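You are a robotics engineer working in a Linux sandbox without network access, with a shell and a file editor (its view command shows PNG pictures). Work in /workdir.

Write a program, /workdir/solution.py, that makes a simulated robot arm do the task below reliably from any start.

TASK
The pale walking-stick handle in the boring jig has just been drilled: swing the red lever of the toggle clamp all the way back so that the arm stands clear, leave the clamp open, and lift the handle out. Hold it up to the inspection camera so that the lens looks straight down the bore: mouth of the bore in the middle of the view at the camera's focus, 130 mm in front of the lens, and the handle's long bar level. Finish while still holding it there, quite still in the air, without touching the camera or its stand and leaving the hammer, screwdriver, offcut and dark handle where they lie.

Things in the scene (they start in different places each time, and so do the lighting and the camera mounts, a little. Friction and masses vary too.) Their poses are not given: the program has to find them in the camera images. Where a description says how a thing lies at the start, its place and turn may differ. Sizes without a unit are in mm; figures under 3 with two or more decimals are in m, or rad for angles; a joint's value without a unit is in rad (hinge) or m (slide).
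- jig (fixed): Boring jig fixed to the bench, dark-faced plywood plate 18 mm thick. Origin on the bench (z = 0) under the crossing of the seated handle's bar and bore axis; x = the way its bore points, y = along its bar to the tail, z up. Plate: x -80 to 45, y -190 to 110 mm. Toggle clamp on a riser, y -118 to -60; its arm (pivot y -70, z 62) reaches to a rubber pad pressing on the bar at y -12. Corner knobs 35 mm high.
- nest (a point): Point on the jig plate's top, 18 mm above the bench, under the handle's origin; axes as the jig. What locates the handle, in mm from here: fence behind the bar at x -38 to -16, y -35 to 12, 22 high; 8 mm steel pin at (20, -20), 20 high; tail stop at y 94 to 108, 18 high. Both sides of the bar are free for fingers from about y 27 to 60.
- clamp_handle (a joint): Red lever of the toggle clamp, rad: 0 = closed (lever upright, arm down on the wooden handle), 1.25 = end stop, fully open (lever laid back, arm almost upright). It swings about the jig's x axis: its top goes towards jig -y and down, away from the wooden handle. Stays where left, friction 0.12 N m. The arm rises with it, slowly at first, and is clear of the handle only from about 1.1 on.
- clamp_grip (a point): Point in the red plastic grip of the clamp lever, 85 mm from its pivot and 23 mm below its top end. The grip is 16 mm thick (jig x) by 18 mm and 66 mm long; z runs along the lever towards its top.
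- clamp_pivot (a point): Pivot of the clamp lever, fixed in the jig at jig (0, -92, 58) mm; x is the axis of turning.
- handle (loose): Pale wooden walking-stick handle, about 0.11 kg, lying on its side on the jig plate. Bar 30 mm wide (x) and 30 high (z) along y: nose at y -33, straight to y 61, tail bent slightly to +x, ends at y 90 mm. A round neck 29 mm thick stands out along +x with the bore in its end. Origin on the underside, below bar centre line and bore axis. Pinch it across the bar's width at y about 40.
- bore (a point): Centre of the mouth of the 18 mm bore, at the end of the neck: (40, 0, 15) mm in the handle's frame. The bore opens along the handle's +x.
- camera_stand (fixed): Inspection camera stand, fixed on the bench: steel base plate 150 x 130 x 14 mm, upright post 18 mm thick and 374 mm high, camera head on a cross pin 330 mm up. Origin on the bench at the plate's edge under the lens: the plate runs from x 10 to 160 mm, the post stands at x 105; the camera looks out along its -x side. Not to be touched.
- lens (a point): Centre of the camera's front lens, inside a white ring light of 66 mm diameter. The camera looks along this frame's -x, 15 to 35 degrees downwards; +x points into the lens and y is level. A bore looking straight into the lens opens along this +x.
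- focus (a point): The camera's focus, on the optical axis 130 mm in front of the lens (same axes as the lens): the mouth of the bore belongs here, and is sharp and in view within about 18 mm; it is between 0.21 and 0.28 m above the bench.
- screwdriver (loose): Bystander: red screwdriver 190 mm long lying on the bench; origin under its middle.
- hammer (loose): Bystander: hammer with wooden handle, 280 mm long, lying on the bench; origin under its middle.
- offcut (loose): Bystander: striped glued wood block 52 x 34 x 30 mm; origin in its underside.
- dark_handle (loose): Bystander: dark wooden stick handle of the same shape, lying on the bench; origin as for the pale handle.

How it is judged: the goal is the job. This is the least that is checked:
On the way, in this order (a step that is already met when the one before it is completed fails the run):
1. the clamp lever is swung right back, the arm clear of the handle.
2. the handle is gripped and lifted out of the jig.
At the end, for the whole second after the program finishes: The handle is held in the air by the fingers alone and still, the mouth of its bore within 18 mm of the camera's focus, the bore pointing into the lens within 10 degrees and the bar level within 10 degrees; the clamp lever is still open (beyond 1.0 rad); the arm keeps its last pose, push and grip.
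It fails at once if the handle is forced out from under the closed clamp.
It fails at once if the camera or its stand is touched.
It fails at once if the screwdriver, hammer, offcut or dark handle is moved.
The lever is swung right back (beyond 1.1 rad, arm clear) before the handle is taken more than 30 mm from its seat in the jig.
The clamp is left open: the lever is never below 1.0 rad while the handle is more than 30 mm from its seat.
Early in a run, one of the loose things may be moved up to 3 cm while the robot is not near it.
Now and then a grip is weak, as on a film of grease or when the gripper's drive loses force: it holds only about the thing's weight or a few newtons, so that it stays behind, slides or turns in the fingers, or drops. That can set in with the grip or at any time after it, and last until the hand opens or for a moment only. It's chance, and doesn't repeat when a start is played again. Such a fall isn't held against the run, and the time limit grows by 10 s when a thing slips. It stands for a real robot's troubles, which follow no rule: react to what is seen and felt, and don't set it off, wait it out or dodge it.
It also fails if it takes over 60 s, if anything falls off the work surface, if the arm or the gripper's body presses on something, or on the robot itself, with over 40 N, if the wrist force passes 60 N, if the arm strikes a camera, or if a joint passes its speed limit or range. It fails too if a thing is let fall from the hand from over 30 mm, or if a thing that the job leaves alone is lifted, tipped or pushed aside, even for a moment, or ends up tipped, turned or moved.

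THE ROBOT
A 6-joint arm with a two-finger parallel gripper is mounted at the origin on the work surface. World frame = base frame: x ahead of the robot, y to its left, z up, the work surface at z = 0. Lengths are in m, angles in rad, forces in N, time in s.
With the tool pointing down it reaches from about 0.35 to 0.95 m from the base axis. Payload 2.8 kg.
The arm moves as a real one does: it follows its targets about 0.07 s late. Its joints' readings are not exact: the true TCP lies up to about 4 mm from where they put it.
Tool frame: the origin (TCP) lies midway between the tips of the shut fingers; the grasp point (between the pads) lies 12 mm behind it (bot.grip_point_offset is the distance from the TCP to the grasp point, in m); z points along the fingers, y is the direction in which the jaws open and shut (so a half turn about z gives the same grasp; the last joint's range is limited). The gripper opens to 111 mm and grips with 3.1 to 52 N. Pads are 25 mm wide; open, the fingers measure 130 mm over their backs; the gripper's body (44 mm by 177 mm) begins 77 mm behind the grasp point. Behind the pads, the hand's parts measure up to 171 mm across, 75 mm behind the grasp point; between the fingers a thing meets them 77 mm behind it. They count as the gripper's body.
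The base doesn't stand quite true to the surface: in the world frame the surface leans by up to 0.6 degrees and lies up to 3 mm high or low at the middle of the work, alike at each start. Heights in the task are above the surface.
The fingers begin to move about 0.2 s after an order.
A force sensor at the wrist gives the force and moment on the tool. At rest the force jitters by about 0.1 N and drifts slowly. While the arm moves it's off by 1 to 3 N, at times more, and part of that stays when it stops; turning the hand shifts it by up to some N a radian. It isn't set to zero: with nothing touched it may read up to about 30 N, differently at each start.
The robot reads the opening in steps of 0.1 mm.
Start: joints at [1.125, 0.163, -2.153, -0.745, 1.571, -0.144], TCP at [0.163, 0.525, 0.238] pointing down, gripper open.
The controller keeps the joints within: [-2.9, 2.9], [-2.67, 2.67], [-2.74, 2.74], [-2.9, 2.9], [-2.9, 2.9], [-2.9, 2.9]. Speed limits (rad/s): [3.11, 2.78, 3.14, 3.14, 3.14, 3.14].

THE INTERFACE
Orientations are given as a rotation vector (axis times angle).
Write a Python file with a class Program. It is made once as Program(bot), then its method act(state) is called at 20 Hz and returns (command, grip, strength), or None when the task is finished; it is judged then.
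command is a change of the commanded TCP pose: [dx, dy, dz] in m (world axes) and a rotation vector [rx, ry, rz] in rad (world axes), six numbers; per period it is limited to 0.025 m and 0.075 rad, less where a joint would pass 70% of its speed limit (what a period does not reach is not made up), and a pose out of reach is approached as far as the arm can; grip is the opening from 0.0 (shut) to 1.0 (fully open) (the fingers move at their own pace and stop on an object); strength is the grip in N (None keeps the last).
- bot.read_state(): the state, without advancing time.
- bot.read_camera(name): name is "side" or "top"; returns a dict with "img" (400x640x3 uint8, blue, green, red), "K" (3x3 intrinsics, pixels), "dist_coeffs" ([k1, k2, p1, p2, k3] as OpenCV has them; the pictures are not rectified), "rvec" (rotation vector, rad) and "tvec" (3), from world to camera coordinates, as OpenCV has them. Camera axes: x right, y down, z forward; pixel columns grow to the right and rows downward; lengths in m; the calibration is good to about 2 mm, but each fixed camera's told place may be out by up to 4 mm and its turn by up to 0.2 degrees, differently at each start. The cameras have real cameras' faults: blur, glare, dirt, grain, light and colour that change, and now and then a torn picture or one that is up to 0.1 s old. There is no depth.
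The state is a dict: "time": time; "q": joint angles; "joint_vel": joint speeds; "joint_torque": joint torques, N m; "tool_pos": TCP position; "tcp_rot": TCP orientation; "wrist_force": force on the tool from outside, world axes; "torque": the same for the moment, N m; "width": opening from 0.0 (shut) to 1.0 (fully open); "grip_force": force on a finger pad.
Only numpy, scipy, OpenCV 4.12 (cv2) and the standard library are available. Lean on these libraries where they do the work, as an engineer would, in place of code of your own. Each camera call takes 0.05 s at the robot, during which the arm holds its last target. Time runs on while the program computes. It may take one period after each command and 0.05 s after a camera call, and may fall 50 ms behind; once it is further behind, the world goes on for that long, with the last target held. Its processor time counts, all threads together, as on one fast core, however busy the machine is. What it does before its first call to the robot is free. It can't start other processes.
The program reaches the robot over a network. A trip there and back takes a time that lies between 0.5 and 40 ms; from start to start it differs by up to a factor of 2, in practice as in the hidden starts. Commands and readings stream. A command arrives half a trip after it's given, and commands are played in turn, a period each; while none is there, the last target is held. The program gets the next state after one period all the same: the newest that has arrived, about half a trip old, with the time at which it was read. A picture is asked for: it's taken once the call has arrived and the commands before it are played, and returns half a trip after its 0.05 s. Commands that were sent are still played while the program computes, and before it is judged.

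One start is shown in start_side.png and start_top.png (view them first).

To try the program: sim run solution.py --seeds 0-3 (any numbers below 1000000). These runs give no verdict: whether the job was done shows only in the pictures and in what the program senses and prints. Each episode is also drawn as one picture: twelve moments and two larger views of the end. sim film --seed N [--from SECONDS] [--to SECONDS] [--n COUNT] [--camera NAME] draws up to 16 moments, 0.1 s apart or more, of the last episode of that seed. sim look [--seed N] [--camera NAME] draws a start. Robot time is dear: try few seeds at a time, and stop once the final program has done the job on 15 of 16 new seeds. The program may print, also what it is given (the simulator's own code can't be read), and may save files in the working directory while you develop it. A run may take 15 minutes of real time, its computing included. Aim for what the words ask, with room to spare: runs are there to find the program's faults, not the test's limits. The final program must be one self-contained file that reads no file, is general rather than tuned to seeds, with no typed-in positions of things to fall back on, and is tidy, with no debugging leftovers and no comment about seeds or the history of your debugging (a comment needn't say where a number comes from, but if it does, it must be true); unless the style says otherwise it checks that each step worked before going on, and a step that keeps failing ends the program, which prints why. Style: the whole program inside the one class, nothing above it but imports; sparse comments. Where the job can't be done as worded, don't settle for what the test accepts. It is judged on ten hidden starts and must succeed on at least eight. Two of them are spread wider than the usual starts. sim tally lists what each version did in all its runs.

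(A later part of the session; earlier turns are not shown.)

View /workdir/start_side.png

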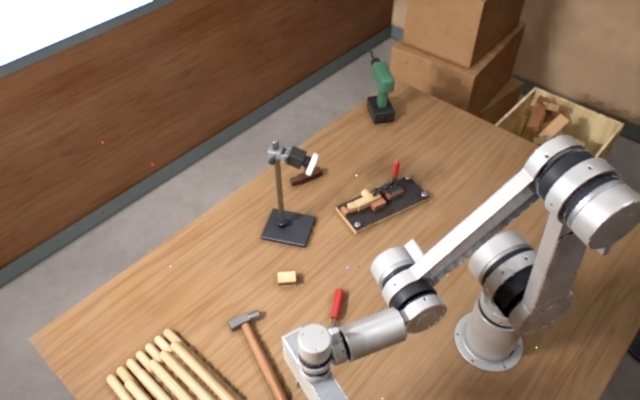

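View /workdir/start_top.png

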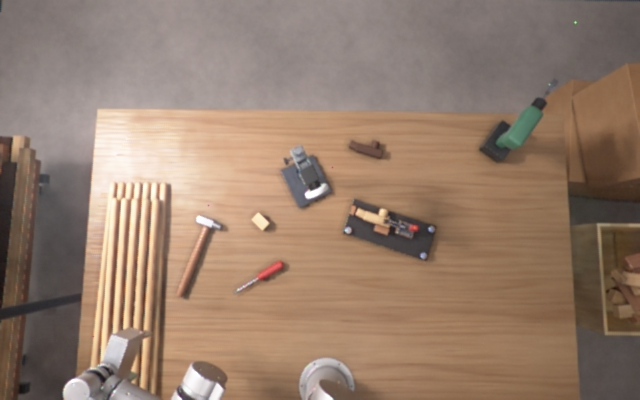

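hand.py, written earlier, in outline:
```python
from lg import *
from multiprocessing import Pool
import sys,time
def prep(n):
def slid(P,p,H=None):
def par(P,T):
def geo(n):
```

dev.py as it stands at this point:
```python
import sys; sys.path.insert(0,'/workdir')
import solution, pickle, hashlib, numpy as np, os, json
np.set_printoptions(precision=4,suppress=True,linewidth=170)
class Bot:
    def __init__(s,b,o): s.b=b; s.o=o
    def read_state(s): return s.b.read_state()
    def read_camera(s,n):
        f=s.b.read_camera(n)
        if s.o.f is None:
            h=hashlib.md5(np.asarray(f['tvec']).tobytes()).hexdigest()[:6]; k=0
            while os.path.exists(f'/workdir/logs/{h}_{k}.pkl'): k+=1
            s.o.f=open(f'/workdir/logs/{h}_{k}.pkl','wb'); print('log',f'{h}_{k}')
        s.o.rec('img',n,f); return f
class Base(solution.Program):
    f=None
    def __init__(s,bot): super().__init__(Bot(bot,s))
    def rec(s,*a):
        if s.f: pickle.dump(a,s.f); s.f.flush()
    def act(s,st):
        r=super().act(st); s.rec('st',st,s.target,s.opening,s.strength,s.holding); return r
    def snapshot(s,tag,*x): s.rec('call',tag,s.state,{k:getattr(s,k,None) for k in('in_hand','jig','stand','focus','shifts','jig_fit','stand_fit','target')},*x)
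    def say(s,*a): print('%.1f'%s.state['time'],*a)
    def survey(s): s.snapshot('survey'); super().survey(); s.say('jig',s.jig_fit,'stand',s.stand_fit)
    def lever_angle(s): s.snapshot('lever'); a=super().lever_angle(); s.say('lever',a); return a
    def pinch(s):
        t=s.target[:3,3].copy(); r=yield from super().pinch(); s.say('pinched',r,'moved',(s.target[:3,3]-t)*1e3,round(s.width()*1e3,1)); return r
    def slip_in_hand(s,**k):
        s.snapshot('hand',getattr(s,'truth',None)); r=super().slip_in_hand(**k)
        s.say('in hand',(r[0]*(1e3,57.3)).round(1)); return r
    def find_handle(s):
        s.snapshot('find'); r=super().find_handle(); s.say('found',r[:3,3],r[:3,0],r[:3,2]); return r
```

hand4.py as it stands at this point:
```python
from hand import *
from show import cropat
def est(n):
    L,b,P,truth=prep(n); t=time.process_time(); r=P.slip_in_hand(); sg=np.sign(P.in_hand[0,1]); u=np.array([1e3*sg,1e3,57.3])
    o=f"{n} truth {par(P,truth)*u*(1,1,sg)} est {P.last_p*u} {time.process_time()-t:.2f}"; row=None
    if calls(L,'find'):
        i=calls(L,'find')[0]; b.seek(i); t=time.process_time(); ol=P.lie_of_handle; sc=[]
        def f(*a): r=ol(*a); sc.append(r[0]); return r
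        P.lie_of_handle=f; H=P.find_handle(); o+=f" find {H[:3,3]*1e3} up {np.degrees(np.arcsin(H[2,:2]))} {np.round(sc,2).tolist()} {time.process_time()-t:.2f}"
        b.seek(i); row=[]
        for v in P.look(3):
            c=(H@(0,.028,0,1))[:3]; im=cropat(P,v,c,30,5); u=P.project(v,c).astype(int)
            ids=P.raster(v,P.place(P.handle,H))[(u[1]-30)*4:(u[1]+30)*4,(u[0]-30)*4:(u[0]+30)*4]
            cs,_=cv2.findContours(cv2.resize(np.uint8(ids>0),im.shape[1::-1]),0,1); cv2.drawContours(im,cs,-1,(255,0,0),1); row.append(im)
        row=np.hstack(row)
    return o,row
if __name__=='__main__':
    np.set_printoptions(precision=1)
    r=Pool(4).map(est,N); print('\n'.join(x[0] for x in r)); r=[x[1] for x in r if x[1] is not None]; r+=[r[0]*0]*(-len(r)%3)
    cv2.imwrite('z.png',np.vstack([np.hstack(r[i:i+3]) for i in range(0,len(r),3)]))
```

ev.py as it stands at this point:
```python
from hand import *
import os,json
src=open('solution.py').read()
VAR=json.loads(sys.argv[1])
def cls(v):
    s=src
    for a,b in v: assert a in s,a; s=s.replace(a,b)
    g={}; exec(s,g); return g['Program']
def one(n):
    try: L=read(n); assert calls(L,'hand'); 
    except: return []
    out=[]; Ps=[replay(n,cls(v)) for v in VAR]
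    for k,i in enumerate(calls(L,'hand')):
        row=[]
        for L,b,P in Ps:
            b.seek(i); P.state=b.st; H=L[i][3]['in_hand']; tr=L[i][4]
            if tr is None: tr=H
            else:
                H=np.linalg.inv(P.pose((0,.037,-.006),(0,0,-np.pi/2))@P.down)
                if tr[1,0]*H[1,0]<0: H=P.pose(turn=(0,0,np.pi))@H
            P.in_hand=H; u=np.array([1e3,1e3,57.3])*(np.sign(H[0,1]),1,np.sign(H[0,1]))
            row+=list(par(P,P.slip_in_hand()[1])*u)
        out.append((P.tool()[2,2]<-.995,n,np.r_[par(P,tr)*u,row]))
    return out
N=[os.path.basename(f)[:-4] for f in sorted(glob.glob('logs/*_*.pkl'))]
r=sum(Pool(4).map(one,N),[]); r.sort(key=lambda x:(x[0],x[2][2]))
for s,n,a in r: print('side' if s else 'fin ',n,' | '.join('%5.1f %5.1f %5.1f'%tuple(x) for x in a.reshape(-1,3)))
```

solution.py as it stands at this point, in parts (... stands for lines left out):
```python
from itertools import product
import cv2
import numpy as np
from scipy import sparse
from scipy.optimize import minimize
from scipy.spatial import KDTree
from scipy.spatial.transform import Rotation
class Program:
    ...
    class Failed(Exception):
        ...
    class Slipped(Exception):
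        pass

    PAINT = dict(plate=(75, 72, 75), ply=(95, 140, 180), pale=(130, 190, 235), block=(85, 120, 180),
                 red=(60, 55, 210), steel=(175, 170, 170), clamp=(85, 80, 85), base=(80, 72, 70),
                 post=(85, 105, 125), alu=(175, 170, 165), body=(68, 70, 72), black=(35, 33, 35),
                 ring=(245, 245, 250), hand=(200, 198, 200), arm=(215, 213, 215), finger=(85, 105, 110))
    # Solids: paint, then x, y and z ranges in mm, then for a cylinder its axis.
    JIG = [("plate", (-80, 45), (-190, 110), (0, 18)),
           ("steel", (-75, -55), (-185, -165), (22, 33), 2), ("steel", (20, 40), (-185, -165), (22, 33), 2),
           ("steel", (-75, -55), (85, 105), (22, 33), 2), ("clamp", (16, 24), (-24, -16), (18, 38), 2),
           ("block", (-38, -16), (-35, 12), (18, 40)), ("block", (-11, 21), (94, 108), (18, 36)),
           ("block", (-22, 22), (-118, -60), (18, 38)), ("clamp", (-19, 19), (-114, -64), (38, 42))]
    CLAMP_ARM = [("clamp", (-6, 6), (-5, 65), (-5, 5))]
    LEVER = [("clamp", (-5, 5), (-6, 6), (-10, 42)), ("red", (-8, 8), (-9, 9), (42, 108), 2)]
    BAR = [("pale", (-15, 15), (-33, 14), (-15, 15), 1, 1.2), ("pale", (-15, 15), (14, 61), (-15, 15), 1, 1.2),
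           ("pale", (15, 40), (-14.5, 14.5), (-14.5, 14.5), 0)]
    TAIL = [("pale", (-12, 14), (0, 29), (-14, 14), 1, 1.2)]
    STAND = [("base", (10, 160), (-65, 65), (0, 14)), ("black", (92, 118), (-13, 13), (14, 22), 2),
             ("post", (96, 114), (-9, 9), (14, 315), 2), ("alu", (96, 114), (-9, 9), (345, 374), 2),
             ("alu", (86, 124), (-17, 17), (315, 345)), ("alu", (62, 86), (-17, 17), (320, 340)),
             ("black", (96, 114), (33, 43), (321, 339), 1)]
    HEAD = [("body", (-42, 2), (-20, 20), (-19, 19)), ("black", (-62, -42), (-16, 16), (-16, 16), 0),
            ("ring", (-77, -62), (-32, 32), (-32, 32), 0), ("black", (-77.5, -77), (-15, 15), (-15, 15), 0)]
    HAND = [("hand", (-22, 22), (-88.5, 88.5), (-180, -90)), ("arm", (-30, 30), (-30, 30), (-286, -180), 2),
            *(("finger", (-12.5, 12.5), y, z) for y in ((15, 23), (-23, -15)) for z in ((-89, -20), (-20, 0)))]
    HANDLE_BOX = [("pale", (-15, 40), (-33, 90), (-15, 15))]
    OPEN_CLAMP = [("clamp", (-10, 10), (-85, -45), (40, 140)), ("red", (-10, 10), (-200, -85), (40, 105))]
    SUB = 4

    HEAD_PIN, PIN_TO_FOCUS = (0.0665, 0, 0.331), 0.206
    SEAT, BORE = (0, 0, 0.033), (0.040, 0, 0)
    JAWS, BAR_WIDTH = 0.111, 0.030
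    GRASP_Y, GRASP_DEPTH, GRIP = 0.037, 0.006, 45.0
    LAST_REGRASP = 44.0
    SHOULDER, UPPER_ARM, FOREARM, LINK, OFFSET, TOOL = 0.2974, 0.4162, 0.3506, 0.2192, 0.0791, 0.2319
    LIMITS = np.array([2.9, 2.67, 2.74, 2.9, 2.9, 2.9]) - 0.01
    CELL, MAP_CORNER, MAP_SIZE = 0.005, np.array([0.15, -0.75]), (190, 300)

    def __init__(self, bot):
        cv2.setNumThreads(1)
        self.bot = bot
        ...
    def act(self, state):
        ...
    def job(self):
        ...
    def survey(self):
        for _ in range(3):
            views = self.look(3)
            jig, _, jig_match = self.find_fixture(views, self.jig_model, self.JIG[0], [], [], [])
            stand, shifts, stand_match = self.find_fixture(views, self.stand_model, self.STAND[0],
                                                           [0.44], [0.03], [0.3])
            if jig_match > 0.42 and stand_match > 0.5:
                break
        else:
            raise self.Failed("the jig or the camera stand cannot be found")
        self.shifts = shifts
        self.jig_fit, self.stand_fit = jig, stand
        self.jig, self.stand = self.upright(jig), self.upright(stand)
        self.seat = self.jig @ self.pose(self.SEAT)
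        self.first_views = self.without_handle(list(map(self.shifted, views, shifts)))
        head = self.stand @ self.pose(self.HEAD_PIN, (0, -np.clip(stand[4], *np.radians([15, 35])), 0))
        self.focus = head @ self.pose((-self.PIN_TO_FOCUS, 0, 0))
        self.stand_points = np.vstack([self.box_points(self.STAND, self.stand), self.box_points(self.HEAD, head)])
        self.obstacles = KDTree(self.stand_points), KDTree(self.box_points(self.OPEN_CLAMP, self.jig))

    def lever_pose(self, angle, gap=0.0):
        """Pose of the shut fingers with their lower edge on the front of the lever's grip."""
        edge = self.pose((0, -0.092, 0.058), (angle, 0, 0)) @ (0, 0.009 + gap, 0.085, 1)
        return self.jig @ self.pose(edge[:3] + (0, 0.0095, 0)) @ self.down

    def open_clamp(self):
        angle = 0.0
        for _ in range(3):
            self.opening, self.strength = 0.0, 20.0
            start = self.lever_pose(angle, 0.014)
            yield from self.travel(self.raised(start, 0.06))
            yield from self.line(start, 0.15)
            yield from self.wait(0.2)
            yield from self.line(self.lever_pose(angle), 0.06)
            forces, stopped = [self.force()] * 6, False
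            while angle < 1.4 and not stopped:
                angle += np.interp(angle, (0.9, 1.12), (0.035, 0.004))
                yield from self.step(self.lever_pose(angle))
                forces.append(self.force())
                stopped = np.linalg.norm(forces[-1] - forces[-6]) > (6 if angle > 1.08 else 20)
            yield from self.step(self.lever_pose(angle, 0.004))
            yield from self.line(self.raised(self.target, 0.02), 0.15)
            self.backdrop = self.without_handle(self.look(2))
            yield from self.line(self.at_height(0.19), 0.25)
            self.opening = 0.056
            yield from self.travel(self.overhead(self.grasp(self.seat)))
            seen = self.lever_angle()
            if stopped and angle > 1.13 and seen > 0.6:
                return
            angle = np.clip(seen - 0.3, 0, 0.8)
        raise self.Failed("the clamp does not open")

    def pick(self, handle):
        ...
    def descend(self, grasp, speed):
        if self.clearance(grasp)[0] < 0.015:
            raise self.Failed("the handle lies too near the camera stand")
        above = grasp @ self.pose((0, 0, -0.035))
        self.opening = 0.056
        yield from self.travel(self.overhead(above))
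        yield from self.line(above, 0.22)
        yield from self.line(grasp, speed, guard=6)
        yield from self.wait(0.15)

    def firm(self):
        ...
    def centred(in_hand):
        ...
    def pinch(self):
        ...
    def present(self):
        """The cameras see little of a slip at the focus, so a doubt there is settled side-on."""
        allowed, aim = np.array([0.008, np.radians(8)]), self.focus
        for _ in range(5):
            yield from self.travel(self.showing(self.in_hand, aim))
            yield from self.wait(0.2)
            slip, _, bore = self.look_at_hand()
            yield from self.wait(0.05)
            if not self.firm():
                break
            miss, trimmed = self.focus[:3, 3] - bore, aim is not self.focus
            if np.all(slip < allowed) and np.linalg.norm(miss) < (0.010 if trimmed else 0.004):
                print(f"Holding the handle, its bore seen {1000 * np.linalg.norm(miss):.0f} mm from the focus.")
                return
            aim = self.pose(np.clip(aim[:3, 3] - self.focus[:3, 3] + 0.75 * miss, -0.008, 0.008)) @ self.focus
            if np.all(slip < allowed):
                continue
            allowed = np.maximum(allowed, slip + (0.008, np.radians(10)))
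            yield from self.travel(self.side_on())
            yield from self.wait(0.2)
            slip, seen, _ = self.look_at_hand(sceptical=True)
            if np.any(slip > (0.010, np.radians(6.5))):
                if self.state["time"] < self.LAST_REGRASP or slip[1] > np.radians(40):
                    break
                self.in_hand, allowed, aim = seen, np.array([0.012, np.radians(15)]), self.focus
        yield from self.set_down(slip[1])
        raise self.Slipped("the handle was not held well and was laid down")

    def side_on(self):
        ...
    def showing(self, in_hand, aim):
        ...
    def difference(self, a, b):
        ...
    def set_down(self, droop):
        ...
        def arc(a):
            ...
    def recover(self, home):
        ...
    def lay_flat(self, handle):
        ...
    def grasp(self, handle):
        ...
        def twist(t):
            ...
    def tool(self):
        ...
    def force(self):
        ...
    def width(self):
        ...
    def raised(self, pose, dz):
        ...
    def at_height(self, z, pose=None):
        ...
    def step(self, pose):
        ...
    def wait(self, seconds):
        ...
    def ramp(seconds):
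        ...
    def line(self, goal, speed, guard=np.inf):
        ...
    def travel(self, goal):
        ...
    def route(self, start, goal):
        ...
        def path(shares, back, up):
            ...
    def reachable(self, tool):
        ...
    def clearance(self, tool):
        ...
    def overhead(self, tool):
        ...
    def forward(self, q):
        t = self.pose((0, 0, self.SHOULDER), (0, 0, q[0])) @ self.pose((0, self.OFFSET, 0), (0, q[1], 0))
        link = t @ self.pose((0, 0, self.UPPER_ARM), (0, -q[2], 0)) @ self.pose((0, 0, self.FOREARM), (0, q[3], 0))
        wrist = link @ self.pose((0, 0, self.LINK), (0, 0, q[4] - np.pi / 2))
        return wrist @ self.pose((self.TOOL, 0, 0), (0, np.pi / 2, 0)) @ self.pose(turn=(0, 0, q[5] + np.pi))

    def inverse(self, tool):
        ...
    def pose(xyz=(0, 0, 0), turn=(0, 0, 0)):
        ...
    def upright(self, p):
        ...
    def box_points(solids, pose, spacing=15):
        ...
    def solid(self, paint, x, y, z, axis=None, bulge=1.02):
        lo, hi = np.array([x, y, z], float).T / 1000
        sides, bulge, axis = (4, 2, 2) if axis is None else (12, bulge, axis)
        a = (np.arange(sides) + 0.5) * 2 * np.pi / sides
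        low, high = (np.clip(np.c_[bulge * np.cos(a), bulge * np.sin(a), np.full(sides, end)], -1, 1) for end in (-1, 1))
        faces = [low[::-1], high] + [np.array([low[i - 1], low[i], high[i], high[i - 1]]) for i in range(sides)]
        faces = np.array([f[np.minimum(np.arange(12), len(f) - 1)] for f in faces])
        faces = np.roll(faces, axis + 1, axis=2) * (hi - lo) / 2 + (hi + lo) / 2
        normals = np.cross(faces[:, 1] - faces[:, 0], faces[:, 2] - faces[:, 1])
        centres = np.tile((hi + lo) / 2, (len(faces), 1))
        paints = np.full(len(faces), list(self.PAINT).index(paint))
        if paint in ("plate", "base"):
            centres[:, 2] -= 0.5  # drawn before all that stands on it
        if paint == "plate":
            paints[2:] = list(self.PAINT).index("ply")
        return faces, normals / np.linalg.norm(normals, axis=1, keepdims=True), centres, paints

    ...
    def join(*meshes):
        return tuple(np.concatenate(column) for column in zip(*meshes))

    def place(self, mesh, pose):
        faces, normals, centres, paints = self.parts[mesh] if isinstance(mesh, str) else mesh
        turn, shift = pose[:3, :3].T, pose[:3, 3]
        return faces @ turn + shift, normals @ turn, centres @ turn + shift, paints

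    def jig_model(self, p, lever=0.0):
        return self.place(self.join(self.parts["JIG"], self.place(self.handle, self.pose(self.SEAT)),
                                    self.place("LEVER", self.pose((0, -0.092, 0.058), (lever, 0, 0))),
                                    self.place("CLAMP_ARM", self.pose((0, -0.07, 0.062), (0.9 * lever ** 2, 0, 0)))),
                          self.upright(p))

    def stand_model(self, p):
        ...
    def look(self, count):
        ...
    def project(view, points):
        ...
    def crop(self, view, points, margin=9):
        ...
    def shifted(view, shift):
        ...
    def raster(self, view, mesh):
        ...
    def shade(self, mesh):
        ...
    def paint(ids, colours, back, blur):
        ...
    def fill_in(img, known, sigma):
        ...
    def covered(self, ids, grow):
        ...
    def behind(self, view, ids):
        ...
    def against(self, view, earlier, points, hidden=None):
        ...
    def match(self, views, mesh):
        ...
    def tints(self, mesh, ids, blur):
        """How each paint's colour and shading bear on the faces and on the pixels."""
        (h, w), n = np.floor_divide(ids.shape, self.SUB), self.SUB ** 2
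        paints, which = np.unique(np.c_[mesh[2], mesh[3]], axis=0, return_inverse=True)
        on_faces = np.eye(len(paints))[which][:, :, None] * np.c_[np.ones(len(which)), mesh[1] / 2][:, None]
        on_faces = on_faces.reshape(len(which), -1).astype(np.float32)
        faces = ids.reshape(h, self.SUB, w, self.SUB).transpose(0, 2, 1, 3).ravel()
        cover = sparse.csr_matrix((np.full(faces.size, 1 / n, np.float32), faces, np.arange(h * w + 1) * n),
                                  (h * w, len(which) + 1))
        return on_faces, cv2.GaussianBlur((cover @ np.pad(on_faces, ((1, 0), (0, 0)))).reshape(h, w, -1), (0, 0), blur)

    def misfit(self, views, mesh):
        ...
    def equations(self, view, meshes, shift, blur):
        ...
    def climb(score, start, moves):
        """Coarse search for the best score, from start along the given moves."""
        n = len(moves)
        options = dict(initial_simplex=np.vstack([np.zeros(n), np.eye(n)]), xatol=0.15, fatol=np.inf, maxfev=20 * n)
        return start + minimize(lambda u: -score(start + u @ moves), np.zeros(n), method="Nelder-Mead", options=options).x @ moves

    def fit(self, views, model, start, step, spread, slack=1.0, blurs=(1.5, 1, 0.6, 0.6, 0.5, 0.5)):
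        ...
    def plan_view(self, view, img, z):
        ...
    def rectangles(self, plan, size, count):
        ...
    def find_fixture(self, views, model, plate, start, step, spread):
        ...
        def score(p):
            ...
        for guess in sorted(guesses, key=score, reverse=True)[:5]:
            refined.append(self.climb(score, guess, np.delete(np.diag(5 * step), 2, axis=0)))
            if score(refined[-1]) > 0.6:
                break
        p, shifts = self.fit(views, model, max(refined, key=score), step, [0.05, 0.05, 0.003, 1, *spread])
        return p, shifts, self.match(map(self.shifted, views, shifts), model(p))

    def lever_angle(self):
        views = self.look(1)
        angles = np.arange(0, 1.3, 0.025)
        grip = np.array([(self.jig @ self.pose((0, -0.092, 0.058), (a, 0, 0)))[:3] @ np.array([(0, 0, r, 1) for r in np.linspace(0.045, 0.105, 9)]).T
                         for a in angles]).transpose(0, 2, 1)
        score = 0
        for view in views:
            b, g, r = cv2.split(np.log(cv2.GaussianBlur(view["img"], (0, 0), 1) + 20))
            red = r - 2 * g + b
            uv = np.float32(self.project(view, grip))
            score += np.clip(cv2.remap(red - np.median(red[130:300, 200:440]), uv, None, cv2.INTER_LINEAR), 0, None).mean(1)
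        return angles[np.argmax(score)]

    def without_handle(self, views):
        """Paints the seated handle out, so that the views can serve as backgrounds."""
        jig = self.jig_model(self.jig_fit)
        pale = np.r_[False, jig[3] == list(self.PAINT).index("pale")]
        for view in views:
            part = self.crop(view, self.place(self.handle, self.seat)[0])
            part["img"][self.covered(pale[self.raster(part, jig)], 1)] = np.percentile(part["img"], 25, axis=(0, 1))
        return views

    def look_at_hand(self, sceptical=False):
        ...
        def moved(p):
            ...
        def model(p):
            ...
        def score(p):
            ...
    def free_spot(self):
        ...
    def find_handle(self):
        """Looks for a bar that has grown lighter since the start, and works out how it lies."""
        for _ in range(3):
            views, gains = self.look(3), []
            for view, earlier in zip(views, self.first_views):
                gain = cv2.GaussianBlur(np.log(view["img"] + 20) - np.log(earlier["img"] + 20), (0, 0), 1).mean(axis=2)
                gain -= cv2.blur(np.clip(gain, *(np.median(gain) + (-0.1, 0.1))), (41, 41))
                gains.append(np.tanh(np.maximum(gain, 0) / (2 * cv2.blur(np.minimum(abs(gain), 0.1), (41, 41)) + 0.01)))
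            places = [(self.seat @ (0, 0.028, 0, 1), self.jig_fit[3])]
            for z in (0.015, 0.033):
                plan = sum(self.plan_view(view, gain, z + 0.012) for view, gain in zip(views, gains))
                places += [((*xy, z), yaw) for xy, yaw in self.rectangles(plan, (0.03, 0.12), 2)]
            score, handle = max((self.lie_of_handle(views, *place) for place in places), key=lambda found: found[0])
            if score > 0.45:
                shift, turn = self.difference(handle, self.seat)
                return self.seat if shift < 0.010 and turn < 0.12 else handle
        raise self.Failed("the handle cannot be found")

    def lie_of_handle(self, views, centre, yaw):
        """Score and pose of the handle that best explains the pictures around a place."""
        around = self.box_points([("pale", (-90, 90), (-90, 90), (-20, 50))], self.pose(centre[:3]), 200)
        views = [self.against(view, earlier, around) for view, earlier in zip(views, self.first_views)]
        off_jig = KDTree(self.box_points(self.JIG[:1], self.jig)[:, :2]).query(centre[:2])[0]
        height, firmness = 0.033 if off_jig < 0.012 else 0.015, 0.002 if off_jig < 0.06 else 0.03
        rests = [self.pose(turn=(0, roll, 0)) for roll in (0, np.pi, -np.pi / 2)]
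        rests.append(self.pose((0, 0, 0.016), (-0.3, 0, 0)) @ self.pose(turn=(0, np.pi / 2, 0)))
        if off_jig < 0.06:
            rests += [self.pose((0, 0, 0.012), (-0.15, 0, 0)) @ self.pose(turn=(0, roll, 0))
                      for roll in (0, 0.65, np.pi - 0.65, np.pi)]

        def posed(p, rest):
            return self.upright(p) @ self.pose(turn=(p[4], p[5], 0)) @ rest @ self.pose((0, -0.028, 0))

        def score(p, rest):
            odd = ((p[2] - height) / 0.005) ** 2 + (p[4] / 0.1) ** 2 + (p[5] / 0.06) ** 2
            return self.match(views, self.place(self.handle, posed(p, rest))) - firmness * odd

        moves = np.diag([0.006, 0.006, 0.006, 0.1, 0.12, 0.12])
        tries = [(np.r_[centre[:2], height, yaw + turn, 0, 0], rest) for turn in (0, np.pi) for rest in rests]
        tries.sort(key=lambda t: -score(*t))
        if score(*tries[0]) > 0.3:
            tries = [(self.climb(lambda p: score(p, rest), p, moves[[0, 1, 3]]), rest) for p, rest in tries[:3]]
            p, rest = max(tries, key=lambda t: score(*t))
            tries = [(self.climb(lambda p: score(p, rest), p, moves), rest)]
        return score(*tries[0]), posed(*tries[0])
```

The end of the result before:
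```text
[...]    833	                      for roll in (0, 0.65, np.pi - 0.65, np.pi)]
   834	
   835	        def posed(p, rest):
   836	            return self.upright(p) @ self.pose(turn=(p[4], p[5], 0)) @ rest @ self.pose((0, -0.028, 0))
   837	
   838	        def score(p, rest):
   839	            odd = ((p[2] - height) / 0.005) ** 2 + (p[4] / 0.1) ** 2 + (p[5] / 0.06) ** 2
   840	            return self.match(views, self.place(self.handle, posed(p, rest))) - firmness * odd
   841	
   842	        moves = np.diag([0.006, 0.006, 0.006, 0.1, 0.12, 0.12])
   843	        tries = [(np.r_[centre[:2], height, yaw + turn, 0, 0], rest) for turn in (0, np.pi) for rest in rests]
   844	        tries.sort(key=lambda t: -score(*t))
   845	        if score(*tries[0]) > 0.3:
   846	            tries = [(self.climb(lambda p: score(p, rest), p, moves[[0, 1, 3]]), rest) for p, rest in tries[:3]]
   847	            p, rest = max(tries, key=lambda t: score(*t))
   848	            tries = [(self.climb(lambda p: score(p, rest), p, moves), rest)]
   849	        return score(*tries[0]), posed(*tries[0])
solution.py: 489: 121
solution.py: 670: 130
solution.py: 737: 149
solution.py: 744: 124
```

```bash
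cd /workdir; export OMP_NUM_THREADS=1 OPENBLAS_NUM_THREADS=1; python3 - <<'E'
s=open('solution.py').read()
def rep(a,b):
    global s
    assert s.count(a)==1,a
    s=s.replace(a,b)
def between(a,b,new):
    global s
    i=s.index(a); j=s.index(b,i) if b else len(s); s=s[:i]+new+s[j:]
rep("then for a cylinder its axis.","then for a rounded one its axis and how square it is.")
rep("    SUB = 4\n\n","\n    SUB = 4\n")
rep("    LAST_REGRASP = 44.0\n","    LAST_REGRASP = 44.0  # s; a slip found later is made up for by the arm's pose\n")
rep("""        self.shifts = shifts
        self.jig_fit, self.stand_fit = jig, stand
""","""        self.shifts, self.jig_fit = shifts, jig
""")
rep("""    def lever_pose(self, angle, gap=0.0):""","""    def lever_frame(self, angle):
        return self.pose(self.PIVOT, (angle, 0, 0))

    def lever_pose(self, angle, gap=0.0):""")
rep("edge = self.pose((0, -0.092, 0.058), (angle, 0, 0)) @","edge = self.lever_frame(angle) @")
rep('self.place("LEVER", self.pose((0, -0.092, 0.058), (lever, 0, 0))),','self.place("LEVER", self.lever_frame(0)),')
rep('self.pose((0, -0.07, 0.062), (0.9 * lever ** 2, 0, 0)))),','self.pose((0, -0.07, 0.062)))),')
rep("def jig_model(self, p, lever=0.0):","def jig_model(self, p):")
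rep("SEAT, BORE = (0, 0, 0.033), (0.040, 0, 0)","PIVOT, SEAT, BORE = (0, -0.092, 0.058), (0, 0, 0.033), (0.040, 0, 0)")
rep("""            if stopped and angle > 1.13 and seen > 0.6:
                return
            angle = np.clip(seen - 0.3, 0, 0.8)
""","""            if stopped and angle > 1.13 and (seen is None or seen > 0.6):
                return
            angle = np.clip((angle if seen is None else seen) - 0.3, 0, 0.8)
""")
rep("""    def open_clamp(self):
""",'''    def open_clamp(self):
        """Pushes the lever back until its end stop is felt."""
''')
between("    def lever_angle(","    def without_handle",'''    def lever_angle(self):
        """Rough angle of the red lever, or None if it is hidden."""
        angles = np.arange(0, 1.3, 0.05)
        grip = np.array([[(self.jig @ self.lever_frame(a) @ (0, 0, r, 1))[:3] for r in np.linspace(0.045, 0.105, 9)]
                         for a in angles])
        score = 0
        for view in self.look(3):
            red = np.log(cv2.GaussianBlur(view["img"], (0, 0), 1) + 20) @ np.float32([1, -2, 1])
            along = cv2.remap(red - np.median(red), np.float32(self.project(view, grip)), None, cv2.INTER_LINEAR)
            score += np.maximum(along, 0).mean(axis=1)
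        return angles[score.argmax()] if score.max() > 0.15 else None

''')
rep("""        return start + minimize(lambda u: -score(start + u @ moves), np.zeros(n), method="Nelder-Mead", options=options).x @ moves
""","""        best = minimize(lambda u: -score(start + u @ moves), np.zeros(n), method="Nelder-Mead", options=options)
        return start + best.x @ moves
""")
rep("""        return wrist @ self.pose((self.TOOL, 0, 0), (0, np.pi / 2, 0))""","""        return wrist @ self.pose((self.TOOL, 0, 0), (0, np.pi / 2, 0))""")
rep("""        low, high = (np.clip(np.c_[bulge * np.cos(a), bulge * np.sin(a), np.full(sides, end)], -1, 1) for end in (-1, 1))
""","""        outline = np.clip(bulge * np.c_[np.cos(a), np.sin(a)], -1, 1)
        low, high = (np.c_[outline, np.full(sides, end)] for end in (-1, 1))
""")
rep("""            aim = self.pose(np.clip(aim[:3, 3] - self.focus[:3, 3] + 0.75 * miss, -0.008, 0.008)) @ self.focus
""","""            trim = aim[:3, 3] - self.focus[:3, 3] + 0.75 * miss
            aim = self.pose(trim / max(1, np.linalg.norm(trim) / 0.008)) @ self.focus
""")
rep("yield from self.line(grasp, speed, guard=6)","yield from self.line(grasp, speed, guard=8)")
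rep("""        paints, which = np.unique(np.c_[mesh[2], mesh[3]], axis=0, return_inverse=True)
        on_faces = np.eye(len(paints))""","""        solids, which = np.unique(np.c_[mesh[2], mesh[3]], axis=0, return_inverse=True)
        on_faces = np.eye(len(solids))""")
rep("How each paint's colour","How each solid's colour")
rep("""            for z in (0.015, 0.033):
                plan = sum(self.plan_view(view, gain, z + 0.012) for view, gain in zip(views, gains))
                places += [((*xy, z), yaw) for xy, yaw in self.rectangles(plan, (0.03, 0.12), 2)]
""","""            for z in (0.027, 0.045):
                plan = sum(self.plan_view(view, gain, z) for view, gain in zip(views, gains))
                places += self.rectangles(plan, (0.03, 0.12), 2)
""")
rep("places = [(self.seat @ (0, 0.028, 0, 1), self.jig_fit[3])]","places = [((self.seat @ (0, 0.028, 0, 1))[:2], self.jig_fit[3])]")
rep("(-90, 90), (-20, 50))], self.pose(centre[:3]), 200)","(-90, 90), (0, 80))], self.pose((*centre, 0)), 200)")
rep("query(centre[:2])","query(centre)"); rep("np.r_[centre[:2], height","np.r_[centre, height")
rep("""        height, firmness = 0.033 if off_jig < 0.012 else 0.015, 0.002 if off_jig < 0.06 else 0.03
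""","""        height = 0.033 if off_jig < 0.012 else 0.015
        firmness = 0.002 if off_jig < 0.06 else 0.03
""")
open('solution.py','w').write(s)
t=open('dev.py').read().replace("'stand',s.stand_fit","'focus',s.focus[:3,3]"); open('dev.py','w').write(t)
E
awk 'length>120{print FILENAME": "FNR": "length}' solution.py; sed -n 262,640p solution.py
cat > lv.py <<'E'
from hand import *
import os
src=open('solution.py').read().replace("return angles[score.argmax()] if score.max() > 0.15 else None","return round(angles[score.argmax()],2),round(float(score.max()),2),round(float(score[:12].max()),2)").replace("self.look(3):\n            red","self.look(self.n):\n            red"); g={}; exec(src,g)
def one(n):
    L=read(n)
    if not calls(L,'lever'): return
    L,b,P=replay(n,g['Program']); b.seek(0); P.n=3; c=P.lever_angle(); b.seek(calls(L,'lever')[0]); P.n=1
    S=[x for x in L[:calls(L,'lever')[0]] if x[0]=='st']; J=np.linalg.inv(P.jig); T=[(J@x[2])[:3,3] for x in S]; t=min(T,key=lambda t:t[2])
    o=f"{n} closed {c} open {P.lever_angle()} stop at {np.arctan2(-(t[1]-.0095+.092),t[2]-.058)+np.arctan2(9,85):.2f}"
    for i in calls(L,'find'): b.seek(i); H=P.find_handle(); o+=f" {H[:3,3]*1e3}"
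    return o.replace('np.float64','')
for r in Pool(4).map(one,[os.path.basename(f)[:-4] for f in sorted(glob.glob('logs/*_*.pkl'))]):
    if r: print(r)
E
python3 lv.py
```

```text

    def difference(self, a, b):
        bore = np.r_[self.BORE, 1]
        return np.linalg.norm((a - b) @ bore), Rotation.from_matrix(a[:3, :3].T @ b[:3, :3]).magnitude()

    def set_down(self, droop):
        """Lays the handle on free bench, dragging it tail first so that a hanging bar swings level."""
        yaw = np.arctan2(self.target[1, 0], self.target[0, 0])
        end = self.pose((*self.free_spot(), 0.011), (0, 0, yaw)) @ self.down
        tailwards = end[:3, 0] * np.sign(self.in_hand[0, 1])

        def arc(a):
            return self.pose(0.08 * (tailwards * (np.cos(a) - 1) + (0, 0, np.sin(a)))) @ end

        yield from self.travel(self.at_height(0.24, arc(np.pi / 2)))
        yield from self.line(arc(np.pi / 2), 0.2)
        rest = self.force()
        for a in np.pi / 2 * np.linspace(1, 0, 36) ** 1.5:
            if self.target[2, 3] < 0.045 + 0.08 * np.sin(min(droop, np.pi / 2)):
                self.strength = 10.0  # lets the bar turn between the pads when it meets the bench
            yield from self.step(arc(a))
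            if np.linalg.norm(self.force() - rest) > 25:
                break
        yield from self.wait(0.2)

    def recover(self, home):
        """Lets go, clears the cameras' view and finds the handle, laying it flat if need be."""
        for _ in range(3):
            self.opening = max(self.width() + 0.02, 0.05)
            yield from self.wait(0.5)
            yield from self.line(self.overhead(self.target), 0.25)
            yield from self.travel(home)
            handle = self.find_handle()
            if abs(handle[2, 2]) > 0.55:
                return handle
            yield from self.lay_flat(handle)
        raise self.Failed("the handle does not lie so that it can be shown")

    def lay_flat(self, handle):
        """Picks up a handle whose neck points up or down, and leans it past its tipping point on free bench."""
        neck_up = handle[2, 0] > 0
        at, jaws = ((0.023, 0, 0, 1), handle[:2, 1]) if neck_up else ((0.003, self.GRASP_Y, 0, 1), handle[:2, 2])
        tool = self.pose((handle @ at)[:3], (0, 0, np.arctan2(jaws[1], jaws[0]) % np.pi - np.pi / 2)) @ self.down
        yield from self.descend(tool, 0.02)
        self.opening, self.strength = 0.0, 30.0
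        yield from self.wait(0.9)
        self.in_hand, self.holding = np.linalg.inv(self.tool()) @ handle, True
        yield from self.line(self.overhead(self.target), 0.2)
        spot, ends = self.free_spot(), []
        for turn, lean in product((-np.pi / 2, np.pi / 2), np.radians((-55, 55) if neck_up else (-38, 38))):
            roll = self.pose(turn=(0, lean - np.sign(handle[2, 0]) * np.pi / 2, 0))
            height = 0.006 - self.place(self.handle, roll)[0][..., 2].min()
            lying = self.pose((*spot, height), (0, 0, np.arctan2(spot[1], spot[0]) + turn)) @ roll
            ends.append(lying @ self.pose((0, -0.028, 0)) @ np.linalg.inv(self.in_hand))
        end = max(ends, key=lambda t: (self.reachable(t), self.clearance(t).min() - 0.01 * abs(self.inverse(t)[5])))
        yield from self.travel(self.raised(end, 0.1))
        yield from self.line(self.raised(end, 0.015), 0.15)
        yield from self.line(end, 0.02, guard=5)
        self.holding = False

    def grasp(self, handle):
        """Pose across the bar that keeps the fingertips off the jig and the last joint within its range."""
        roll = np.arctan2(handle[2, 0], handle[2, 2])
        lean = (roll + np.pi / 2) % np.pi - np.pi / 2
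        up = self.pose(turn=(0, roll - (lean if abs(lean) < 0.25 else 0), 0))
        options = []
        for y in (self.GRASP_Y, 0.045, 0.052):
            tool = handle @ up @ self.pose((0, y, -self.GRASP_DEPTH), (0, 0, -np.pi / 2)) @ self.down
            tips = self.box_points([("finger", (-15, 15), ys, (0, 0)) for ys in ((26, 39), (-39, -26))],
                                   np.linalg.inv(self.jig) @ tool, 5) * 1000
            floor = np.zeros(len(tips))
            for _, xs, ys, zs, *_ in self.JIG:
                over = (tips[:, 0] > xs[0]) & (tips[:, 0] < xs[1]) & (tips[:, 1] > ys[0]) & (tips[:, 1] < ys[1])
                floor[over] = np.maximum(floor[over], zs[1])
            lift = max(0, np.max(floor + 6 - tips[:, 2])) / 1000
            options.append((lift + 0.1 * y, tool @ self.pose((0, 0, -lift))))
        tool = min(options, key=lambda o: o[0])[1]

        def twist(t):
            return max(abs(self.inverse(p)[5]) for p in (t, self.showing(np.linalg.inv(t) @ handle, self.focus)))

        return min((tool, tool @ self.pose(turn=(0, 0, np.pi))), key=twist)

    # Motion

    def tool(self):
        return self.pose(self.state["tool_pos"], self.state["tcp_rot"])

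    def force(self):
        return np.array(self.state["wrist_force"])

    def width(self):
        return self.state["width"] * self.JAWS

    def raised(self, pose, dz):
        return self.pose((0, 0, dz)) @ pose

    def at_height(self, z, pose=None):
        pose = self.target if pose is None else pose
        return self.raised(pose, z - pose[2, 3])

    def step(self, pose):
        turn = Rotation.from_matrix(pose[:3, :3] @ self.target[:3, :3].T).as_rotvec()
        change, self.target = np.r_[pose[:3, 3] - self.target[:3, 3], turn], pose
        yield change
        if self.holding and self.width() < self.BAR_WIDTH - 0.008:
            raise self.Slipped("the handle left the fingers")

    def wait(self, seconds):
        for _ in range(round(seconds * 20)):
            yield from self.step(self.target)

    @staticmethod
    def ramp(seconds):
        """Progress at each period of a move that would take this long at full speed throughout."""
        periods = int(seconds * 20) + 1
        speed = np.convolve(np.ones(periods), np.hanning(min(periods + 6, 14))[1:-1])
        return np.cumsum(speed) / speed.sum()

    def line(self, goal, speed, guard=np.inf):
        """Straight move. Backs off and returns True if the wrist force changes by more than guard."""
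        start, rest = self.target, self.force()
        shift = goal[:3, 3] - start[:3, 3]
        turn = Rotation.from_matrix(start[:3, :3].T @ goal[:3, :3]).as_rotvec()
        for u in self.ramp(max(np.linalg.norm(shift) / speed, np.linalg.norm(turn))):
            yield from self.step(self.pose(u * shift) @ start @ self.pose(turn=u * turn))
            if np.linalg.norm(self.force() - rest) > guard:
                back = self.tool()[:3, 3] - 0.002 * shift / np.linalg.norm(shift) - self.target[:3, 3]
                yield from self.step(self.pose(back) @ self.target)
                return True
        return False

    def travel(self, goal):
        if not self.reachable(goal):
            raise self.Failed("a pose is out of the arm's reach")
        for _ in range(2):
            for pose in self.route(self.target, goal):
                yield from self.step(pose)
            for _ in range(15):
                yield from self.wait(0.05)
                shift, turn = self.difference(self.tool(), goal)
                if shift < 0.004 and turn < 0.02:
                    return
            self.target = self.tool()
        raise self.Failed("the arm does not reach its target")

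    def route(self, start, goal):
        """Poses of a move in joint space, bowed towards the base or upwards to clear the stand and the clamp."""
        a, b = self.inverse(start), self.inverse(goal)
        at_ends = np.minimum(self.clearance(start), self.clearance(goal))
        margins = [np.clip(0.85 * at_ends, 0.012, most) for most in ((0.055, 0.035), (0.025, 0.018))]
        bows = sorted(product((0, 0.03, 0.06, 0.1, 0.15, 0.2), (0, 0.04, 0.08, 0.14, 0.22)), key=sum)

        def path(shares, back, up):
            for u in shares:
                pose = self.forward(a + u * (b - a))
                outwards = pose[:2, 3] / np.linalg.norm(pose[:2, 3])
                yield self.pose(4 * u * (1 - u) * np.r_[-back * outwards, up]) @ pose

        shares = np.linspace(0, 1, 31)
        for margin, bow in product(margins, bows):
            if all(np.all(self.clearance(p) > margin) and self.reachable(p) for p in path(shares[1:-1], *bow)):
                poses = list(path(shares, *bow))
                pace = max(max(np.linalg.norm(p[:3, 3] - r[:3, 3]) / 0.42, self.difference(p, r)[1] / 1.3,
                               abs(self.inverse(p) - self.inverse(r)).max() / 1.6) for p, r in zip(poses, poses[1:]))
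                return path(self.ramp(30 * pace), *bow)
        raise self.Failed("there is no clear way past the camera stand and the clamp")

    def reachable(self, tool):
        return np.all(abs(self.inverse(tool)) <= self.LIMITS)

    def clearance(self, tool):
        """Distances from the hand, and what it holds, to the camera stand and to the open clamp, up to 0.1 m."""
        points = self.hull
        if self.holding:
            points = np.vstack([points, self.box_points(self.HANDLE_BOX, self.in_hand)])
        points = points @ tool[:3, :3].T + tool[:3, 3]
        return np.array([min(0.1, tree.query(points, distance_upper_bound=0.1)[0].min()) for tree in self.obstacles])

    def overhead(self, tool):
        """The pose straight above: over the open clamp's height if the camera head leaves room for that."""
        best = self.at_height(max(0.07, tool[2, 3]), tool)
        for z in np.arange(0.09, 0.2, 0.02):
            if z > best[2, 3]:
                if self.clearance(self.at_height(z, tool))[0] < 0.04:
                    break
                best = self.at_height(z, tool)
        return best

    def forward(self, q):
        t = self.pose((0, 0, self.SHOULDER), (0, 0, q[0])) @ self.pose((0, self.OFFSET, 0), (0, q[1], 0))
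        link = t @ self.pose((0, 0, self.UPPER_ARM), (0, -q[2], 0)) @ self.pose((0, 0, self.FOREARM), (0, q[3], 0))
        wrist = link @ self.pose((0, 0, self.LINK), (0, 0, q[4] - np.pi / 2))
        return wrist @ self.pose((self.TOOL, 0, 0), (0, np.pi / 2, 0)) @ self.pose(turn=(0, 0, q[5] + np.pi))

    def inverse(self, tool):
        wrist = tool[:3, 3] - self.TOOL * tool[:3, 2]
        reach = np.sqrt(max(wrist[:2] @ wrist[:2] - self.OFFSET ** 2, 1e-6))
        q1 = np.arctan2(wrist[1], wrist[0]) - np.arctan2(self.OFFSET, reach)
        axis = self.pose(turn=(0, 0, -q1))[:3, :3] @ tool[:3, 2]
        pitch = np.arctan2(-axis[2], axis[0])
        x, z = reach - self.LINK * np.sin(pitch), wrist[2] - self.SHOULDER - self.LINK * np.cos(pitch)
        a, b = self.UPPER_ARM, self.FOREARM
        bend = np.arccos(np.clip((x * x + z * z - a * a - b * b) / (2 * a * b), -1, 1))
        q2 = np.arctan2(x, z) - np.arctan2(b * np.sin(bend), a + b * np.cos(bend))
        q = np.array([q1, q2, -bend, pitch - q2 - bend, np.pi / 2 + np.arcsin(axis[1]), 0])
        rest = self.forward(q)[:3, :3].T @ tool[:3, :3]
        q[5] = np.arctan2(rest[1, 0], rest[0, 0])
        return q

    # Models. A mesh is (corners, normal, centre of its solid, paint), one row for each face.

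    @staticmethod
    def pose(xyz=(0, 0, 0), turn=(0, 0, 0)):
        out = np.eye(4)
        out[:3, :3], out[:3, 3] = cv2.Rodrigues(np.array(turn, float))[0], xyz
        return out

    def upright(self, p):
        return self.pose(p[:3], (0, 0, p[3]))

    @staticmethod
    def box_points(solids, pose, spacing=15):
        grids = [np.meshgrid(*(np.linspace(lo, hi, int(np.ceil((hi - lo) / spacing)) + 1) for lo, hi in s[1:4]))
                 for s in solids]
        return np.hstack([np.reshape(g, (3, -1)) for g in grids]).T / 1000 @ pose[:3, :3].T + pose[:3, 3]

    def solid(self, paint, x, y, z, axis=None, bulge=1.02):
        lo, hi = np.array([x, y, z], float).T / 1000
        sides, bulge, axis = (4, 2, 2) if axis is None else (12, bulge, axis)
        a = (np.arange(sides) + 0.5) * 2 * np.pi / sides
        outline = np.clip(bulge * np.c_[np.cos(a), np.sin(a)], -1, 1)
        low, high = (np.c_[outline, np.full(sides, end)] for end in (-1, 1))
        faces = [low[::-1], high] + [np.array([low[i - 1], low[i], high[i], high[i - 1]]) for i in range(sides)]
        faces = np.array([f[np.minimum(np.arange(12), len(f) - 1)] for f in faces])
        faces = np.roll(faces, axis + 1, axis=2) * (hi - lo) / 2 + (hi + lo) / 2
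        normals = np.cross(faces[:, 1] - faces[:, 0], faces[:, 2] - faces[:, 1])
        centres = np.tile((hi + lo) / 2, (len(faces), 1))
        paints = np.full(len(faces), list(self.PAINT).index(paint))
        if paint in ("plate", "base"):
            centres[:, 2] -= 0.5  # drawn before all that stands on it
        if paint == "plate":
            paints[2:] = list(self.PAINT).index("ply")
        return faces, normals / np.linalg.norm(normals, axis=1, keepdims=True), centres, paints

    @staticmethod
    def join(*meshes):
        return tuple(np.concatenate(column) for column in zip(*meshes))

    def place(self, mesh, pose):
        faces, normals, centres, paints = self.parts[mesh] if isinstance(mesh, str) else mesh
        turn, shift = pose[:3, :3].T, pose[:3, 3]
        return faces @ turn + shift, normals @ turn, centres @ turn + shift, paints

    def jig_model(self, p):
        return self.place(self.join(self.parts["JIG"], self.place(self.handle, self.pose(self.SEAT)),
                                    self.place("LEVER", self.lever_frame(0)),
                                    self.place("CLAMP_ARM", self.pose((0, -0.07, 0.062)))),
                          self.upright(p))

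    def stand_model(self, p):
        head = self.place("HEAD", self.pose(self.HEAD_PIN, (0, -p[4], 0)))
        return self.place(self.join(self.parts["STAND"], head), self.upright(p))

    # Vision

    def look(self, count):
        views = []
        for name in ("top", "side"):
            frames = [self.bot.read_camera(name) for _ in range(count)]
            k = np.array(frames[0]["K"], float)
            img = np.median([f["img"] for f in frames], axis=0).astype(np.float32)
            img = cv2.undistort(img, k, np.array(frames[0]["dist_coeffs"], float))
            img *= 150 / np.median(img[130:300:3, 200:440:3].mean(axis=2))
            pose = self.pose(np.ravel(frames[0]["tvec"]), np.ravel(frames[0]["rvec"]))
            views.append(dict(img=img, P=k @ pose[:3], eye=np.linalg.inv(pose)[:3, 3]))
        self.state = self.bot.read_state()
        return list(map(self.shifted, views, self.shifts))

    @staticmethod
    def project(view, points):
        h = points @ view["P"][:, :3].T + view["P"][:, 3]
        return h[..., :2] / h[..., 2:]

    def crop(self, view, points, margin=9):
        uv, size = self.project(view, points).reshape(-1, 2), np.array(view["img"].shape[1::-1])
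        lo = np.clip(uv.min(0) - margin, 0, size - 16).astype(int)
        hi = np.clip(uv.max(0) + margin + 1, lo + 16, size).astype(int)
        out = {key: view[key][lo[1]:hi[1], lo[0]:hi[0]] for key in ("img", "back") if key in view}
        return self.shifted(dict(view, **out), -lo)

    @staticmethod
    def shifted(view, shift):
        return dict(view, P=np.array([[1, 0, shift[0]], [0, 1, shift[1]], [0, 0, 1]]) @ view["P"])

    def raster(self, view, mesh):
        """Supersampled picture of face numbers, 0 where there is none."""
        faces, normals, centres, _ = mesh
        front = np.flatnonzero(np.einsum("ij,ij->i", view["eye"] - faces[:, 0], normals) > 0)
        front = front[np.argsort(-np.linalg.norm(centres[front] - view["eye"], axis=1))]
        uv = (self.project(view, faces[front]) + 0.5) * self.SUB - 0.5
        ids = np.zeros(np.multiply(view["img"].shape[:2], self.SUB), np.uint8)
        for i, corners in zip(front.tolist(), np.round(uv * 16).astype(np.int32)):
            cv2.fillConvexPoly(ids, corners, i + 1, cv2.LINE_8, 4)
        return ids

    def shade(self, mesh):
        return self.colours[mesh[3]] * (0.8 + 0.2 * mesh[1][:, 2:])

    @staticmethod
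    def paint(ids, colours, back, blur):
        table = np.zeros((256, 1, 4), np.uint8)
        table[1:len(colours) + 1, 0] = np.c_[np.clip(colours / 2, 0, 255).round(), np.full(len(colours), 255)]
        img = cv2.resize(cv2.LUT(cv2.merge([ids] * 4), table), back.shape[1::-1], interpolation=cv2.INTER_AREA)
        img = cv2.GaussianBlur(img.astype(np.float32), (0, 0), blur)
        return 2 * img[..., :3] + back * (1 - img[..., 3:] / 255)

    @staticmethod
    def fill_in(img, known, sigma):
        sums = np.dstack([img * known[..., None], known])
        sums = cv2.GaussianBlur(sums, (0, 0), sigma) + 0.003 * cv2.blur(sums, (31, 31)) + 1e-6 * sums.mean(axis=(0, 1))
        return sums[..., :3] / (sums[..., 3:] + 1e-12)

    def covered(self, ids, grow):
        cover = cv2.resize(np.float32(ids > 0), None, fx=1 / self.SUB, fy=1 / self.SUB, interpolation=cv2.INTER_AREA)
        return cv2.dilate(np.uint8(cover > 0), np.ones((2 * grow + 1,) * 2)) > 0

    def behind(self, view, ids):
        return view["back"] if "back" in view else self.fill_in(view["img"], np.float32(~self.covered(ids, 1)), 2.5)

    def against(self, view, earlier, points, hidden=None):
        """The part of a view around some points, with an earlier picture, relit to suit, as its background."""
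        view = self.crop(dict(view, back=earlier["img"]), points)
        change = np.log(view["img"] + 20) - np.log(view["back"] + 20)
        known = np.ones(change.shape[:2], np.float32)
        if hidden is not None:
            known[self.covered(self.raster(view, hidden), 2)] = 1e-6
        light = np.median(change[known >= known.mean()], axis=0)
        for tolerance in (0.08, 0.05):
            alike = np.exp(-((cv2.GaussianBlur(change, (0, 0), 1) - light) ** 2).mean(axis=2) / tolerance ** 2)
            light = self.fill_in(change, known * (alike + 1e-3), 7)
        return dict(view, back=(view["back"] + 20) * np.exp(light) - 20)

    def match(self, views, mesh):
        """Correlation between the detail of the pictures and of the drawn model."""
        scores = []
        for view in views:
            view = self.crop(view, mesh[0])
            ids = self.raster(view, mesh)
            back, near = self.behind(view, ids), self.covered(ids, 3)
            pair = view["img"], self.paint(ids, self.shade(mesh), back, 0.8)
            if "back" in view:
                pair = [np.maximum((x - back).mean(axis=2), 0) for x in pair]
            a, b = ((cv2.GaussianBlur(x, (0, 0), 1) - cv2.GaussianBlur(x, (0, 0), 4))[near].ravel() for x in pair)
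            scores.append(a @ b / np.sqrt((a @ a) * (b @ b) + 1e-9))
        return np.mean(scores)

    def tints(self, mesh, ids, blur):
        """How each solid's colour and shading bear on the faces and on the pixels."""
        (h, w), n = np.floor_divide(ids.shape, self.SUB), self.SUB ** 2
        solids, which = np.unique(np.c_[mesh[2], mesh[3]], axis=0, return_inverse=True)
        on_faces = np.eye(len(solids))[which][:, :, None] * np.c_[np.ones(len(which)), mesh[1] / 2][:, None]
        on_faces = on_faces.reshape(len(which), -1).astype(np.float32)
        faces = ids.reshape(h, self.SUB, w, self.SUB).transpose(0, 2, 1, 3).ravel()
        cover = sparse.csr_matrix((np.full(faces.size, 1 / n, np.float32), faces, np.arange(h * w + 1) * n),
                                  (h * w, len(which) + 1))
        return on_faces, cv2.GaussianBlur((cover @ np.pad(on_faces, ((1, 0), (0, 0)))).reshape(h, w, -1), (0, 0), blur)

    def misfit(self, views, mesh):
        """What is left of each picture, against its noise, when the model is drawn in its best colours."""
        total = 0
        for view in views:
            ids = self.raster(view, mesh)
            tints = self.tints(mesh, ids, 0.8)[1]
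            tints = tints.reshape(-1, tints.shape[2])
            error = (view["img"] - self.paint(ids, self.shade(mesh), view["back"], 0.8)).reshape(-1, 3)
            error -= tints @ np.linalg.solve(tints.T @ tints + 0.5 * np.eye(tints.shape[1]), tints.T @ error)
            noise = np.median(((view["img"] - view["back"]) ** 2).sum(axis=2)) + 30
            total += np.log1p((error ** 2).sum(axis=1) / (4 * noise)).sum()
multiprocessing.pool.RemoteTraceback: 
"""
Traceback (most recent call last):
  File "/workdir/lv.py", line 10, in one
    for i in calls(L,'find'): b.seek(i); H=P.find_handle(); o+=f" {H[:3,3]*1e3}"
                                           ~~~~~~~~~~~~~^^
  File "<string>", line 813, in find_handle
  File "<string>", line 531, in look
  File "/workdir/lg.py", line 14, in read_camera
    while not(s.L[s.i][0]=='img' and s.L[s.i][1]==n): s.i+=1
              ~~~^^^^^
IndexError: list index out of range
"""

The above exception was the direct cause of the following exception:

Traceback (most recent call last):
  File "/workdir/lv.py", line 12, in <module>
    for r in Pool(4).map(one,[os.path.basename(f)[:-4] for f in sorted(glob.glob('logs/*_*.pkl'))]):
             ~~~~~~~~~~~^^^^^^^^^^^^^^^^^^^^^^^^^^^^^^^^^^^^^^^^^^^^^^^^^^^^^^^^^^^^^^^^^^^^^^^^^^^
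IndexError: list index out of range
```

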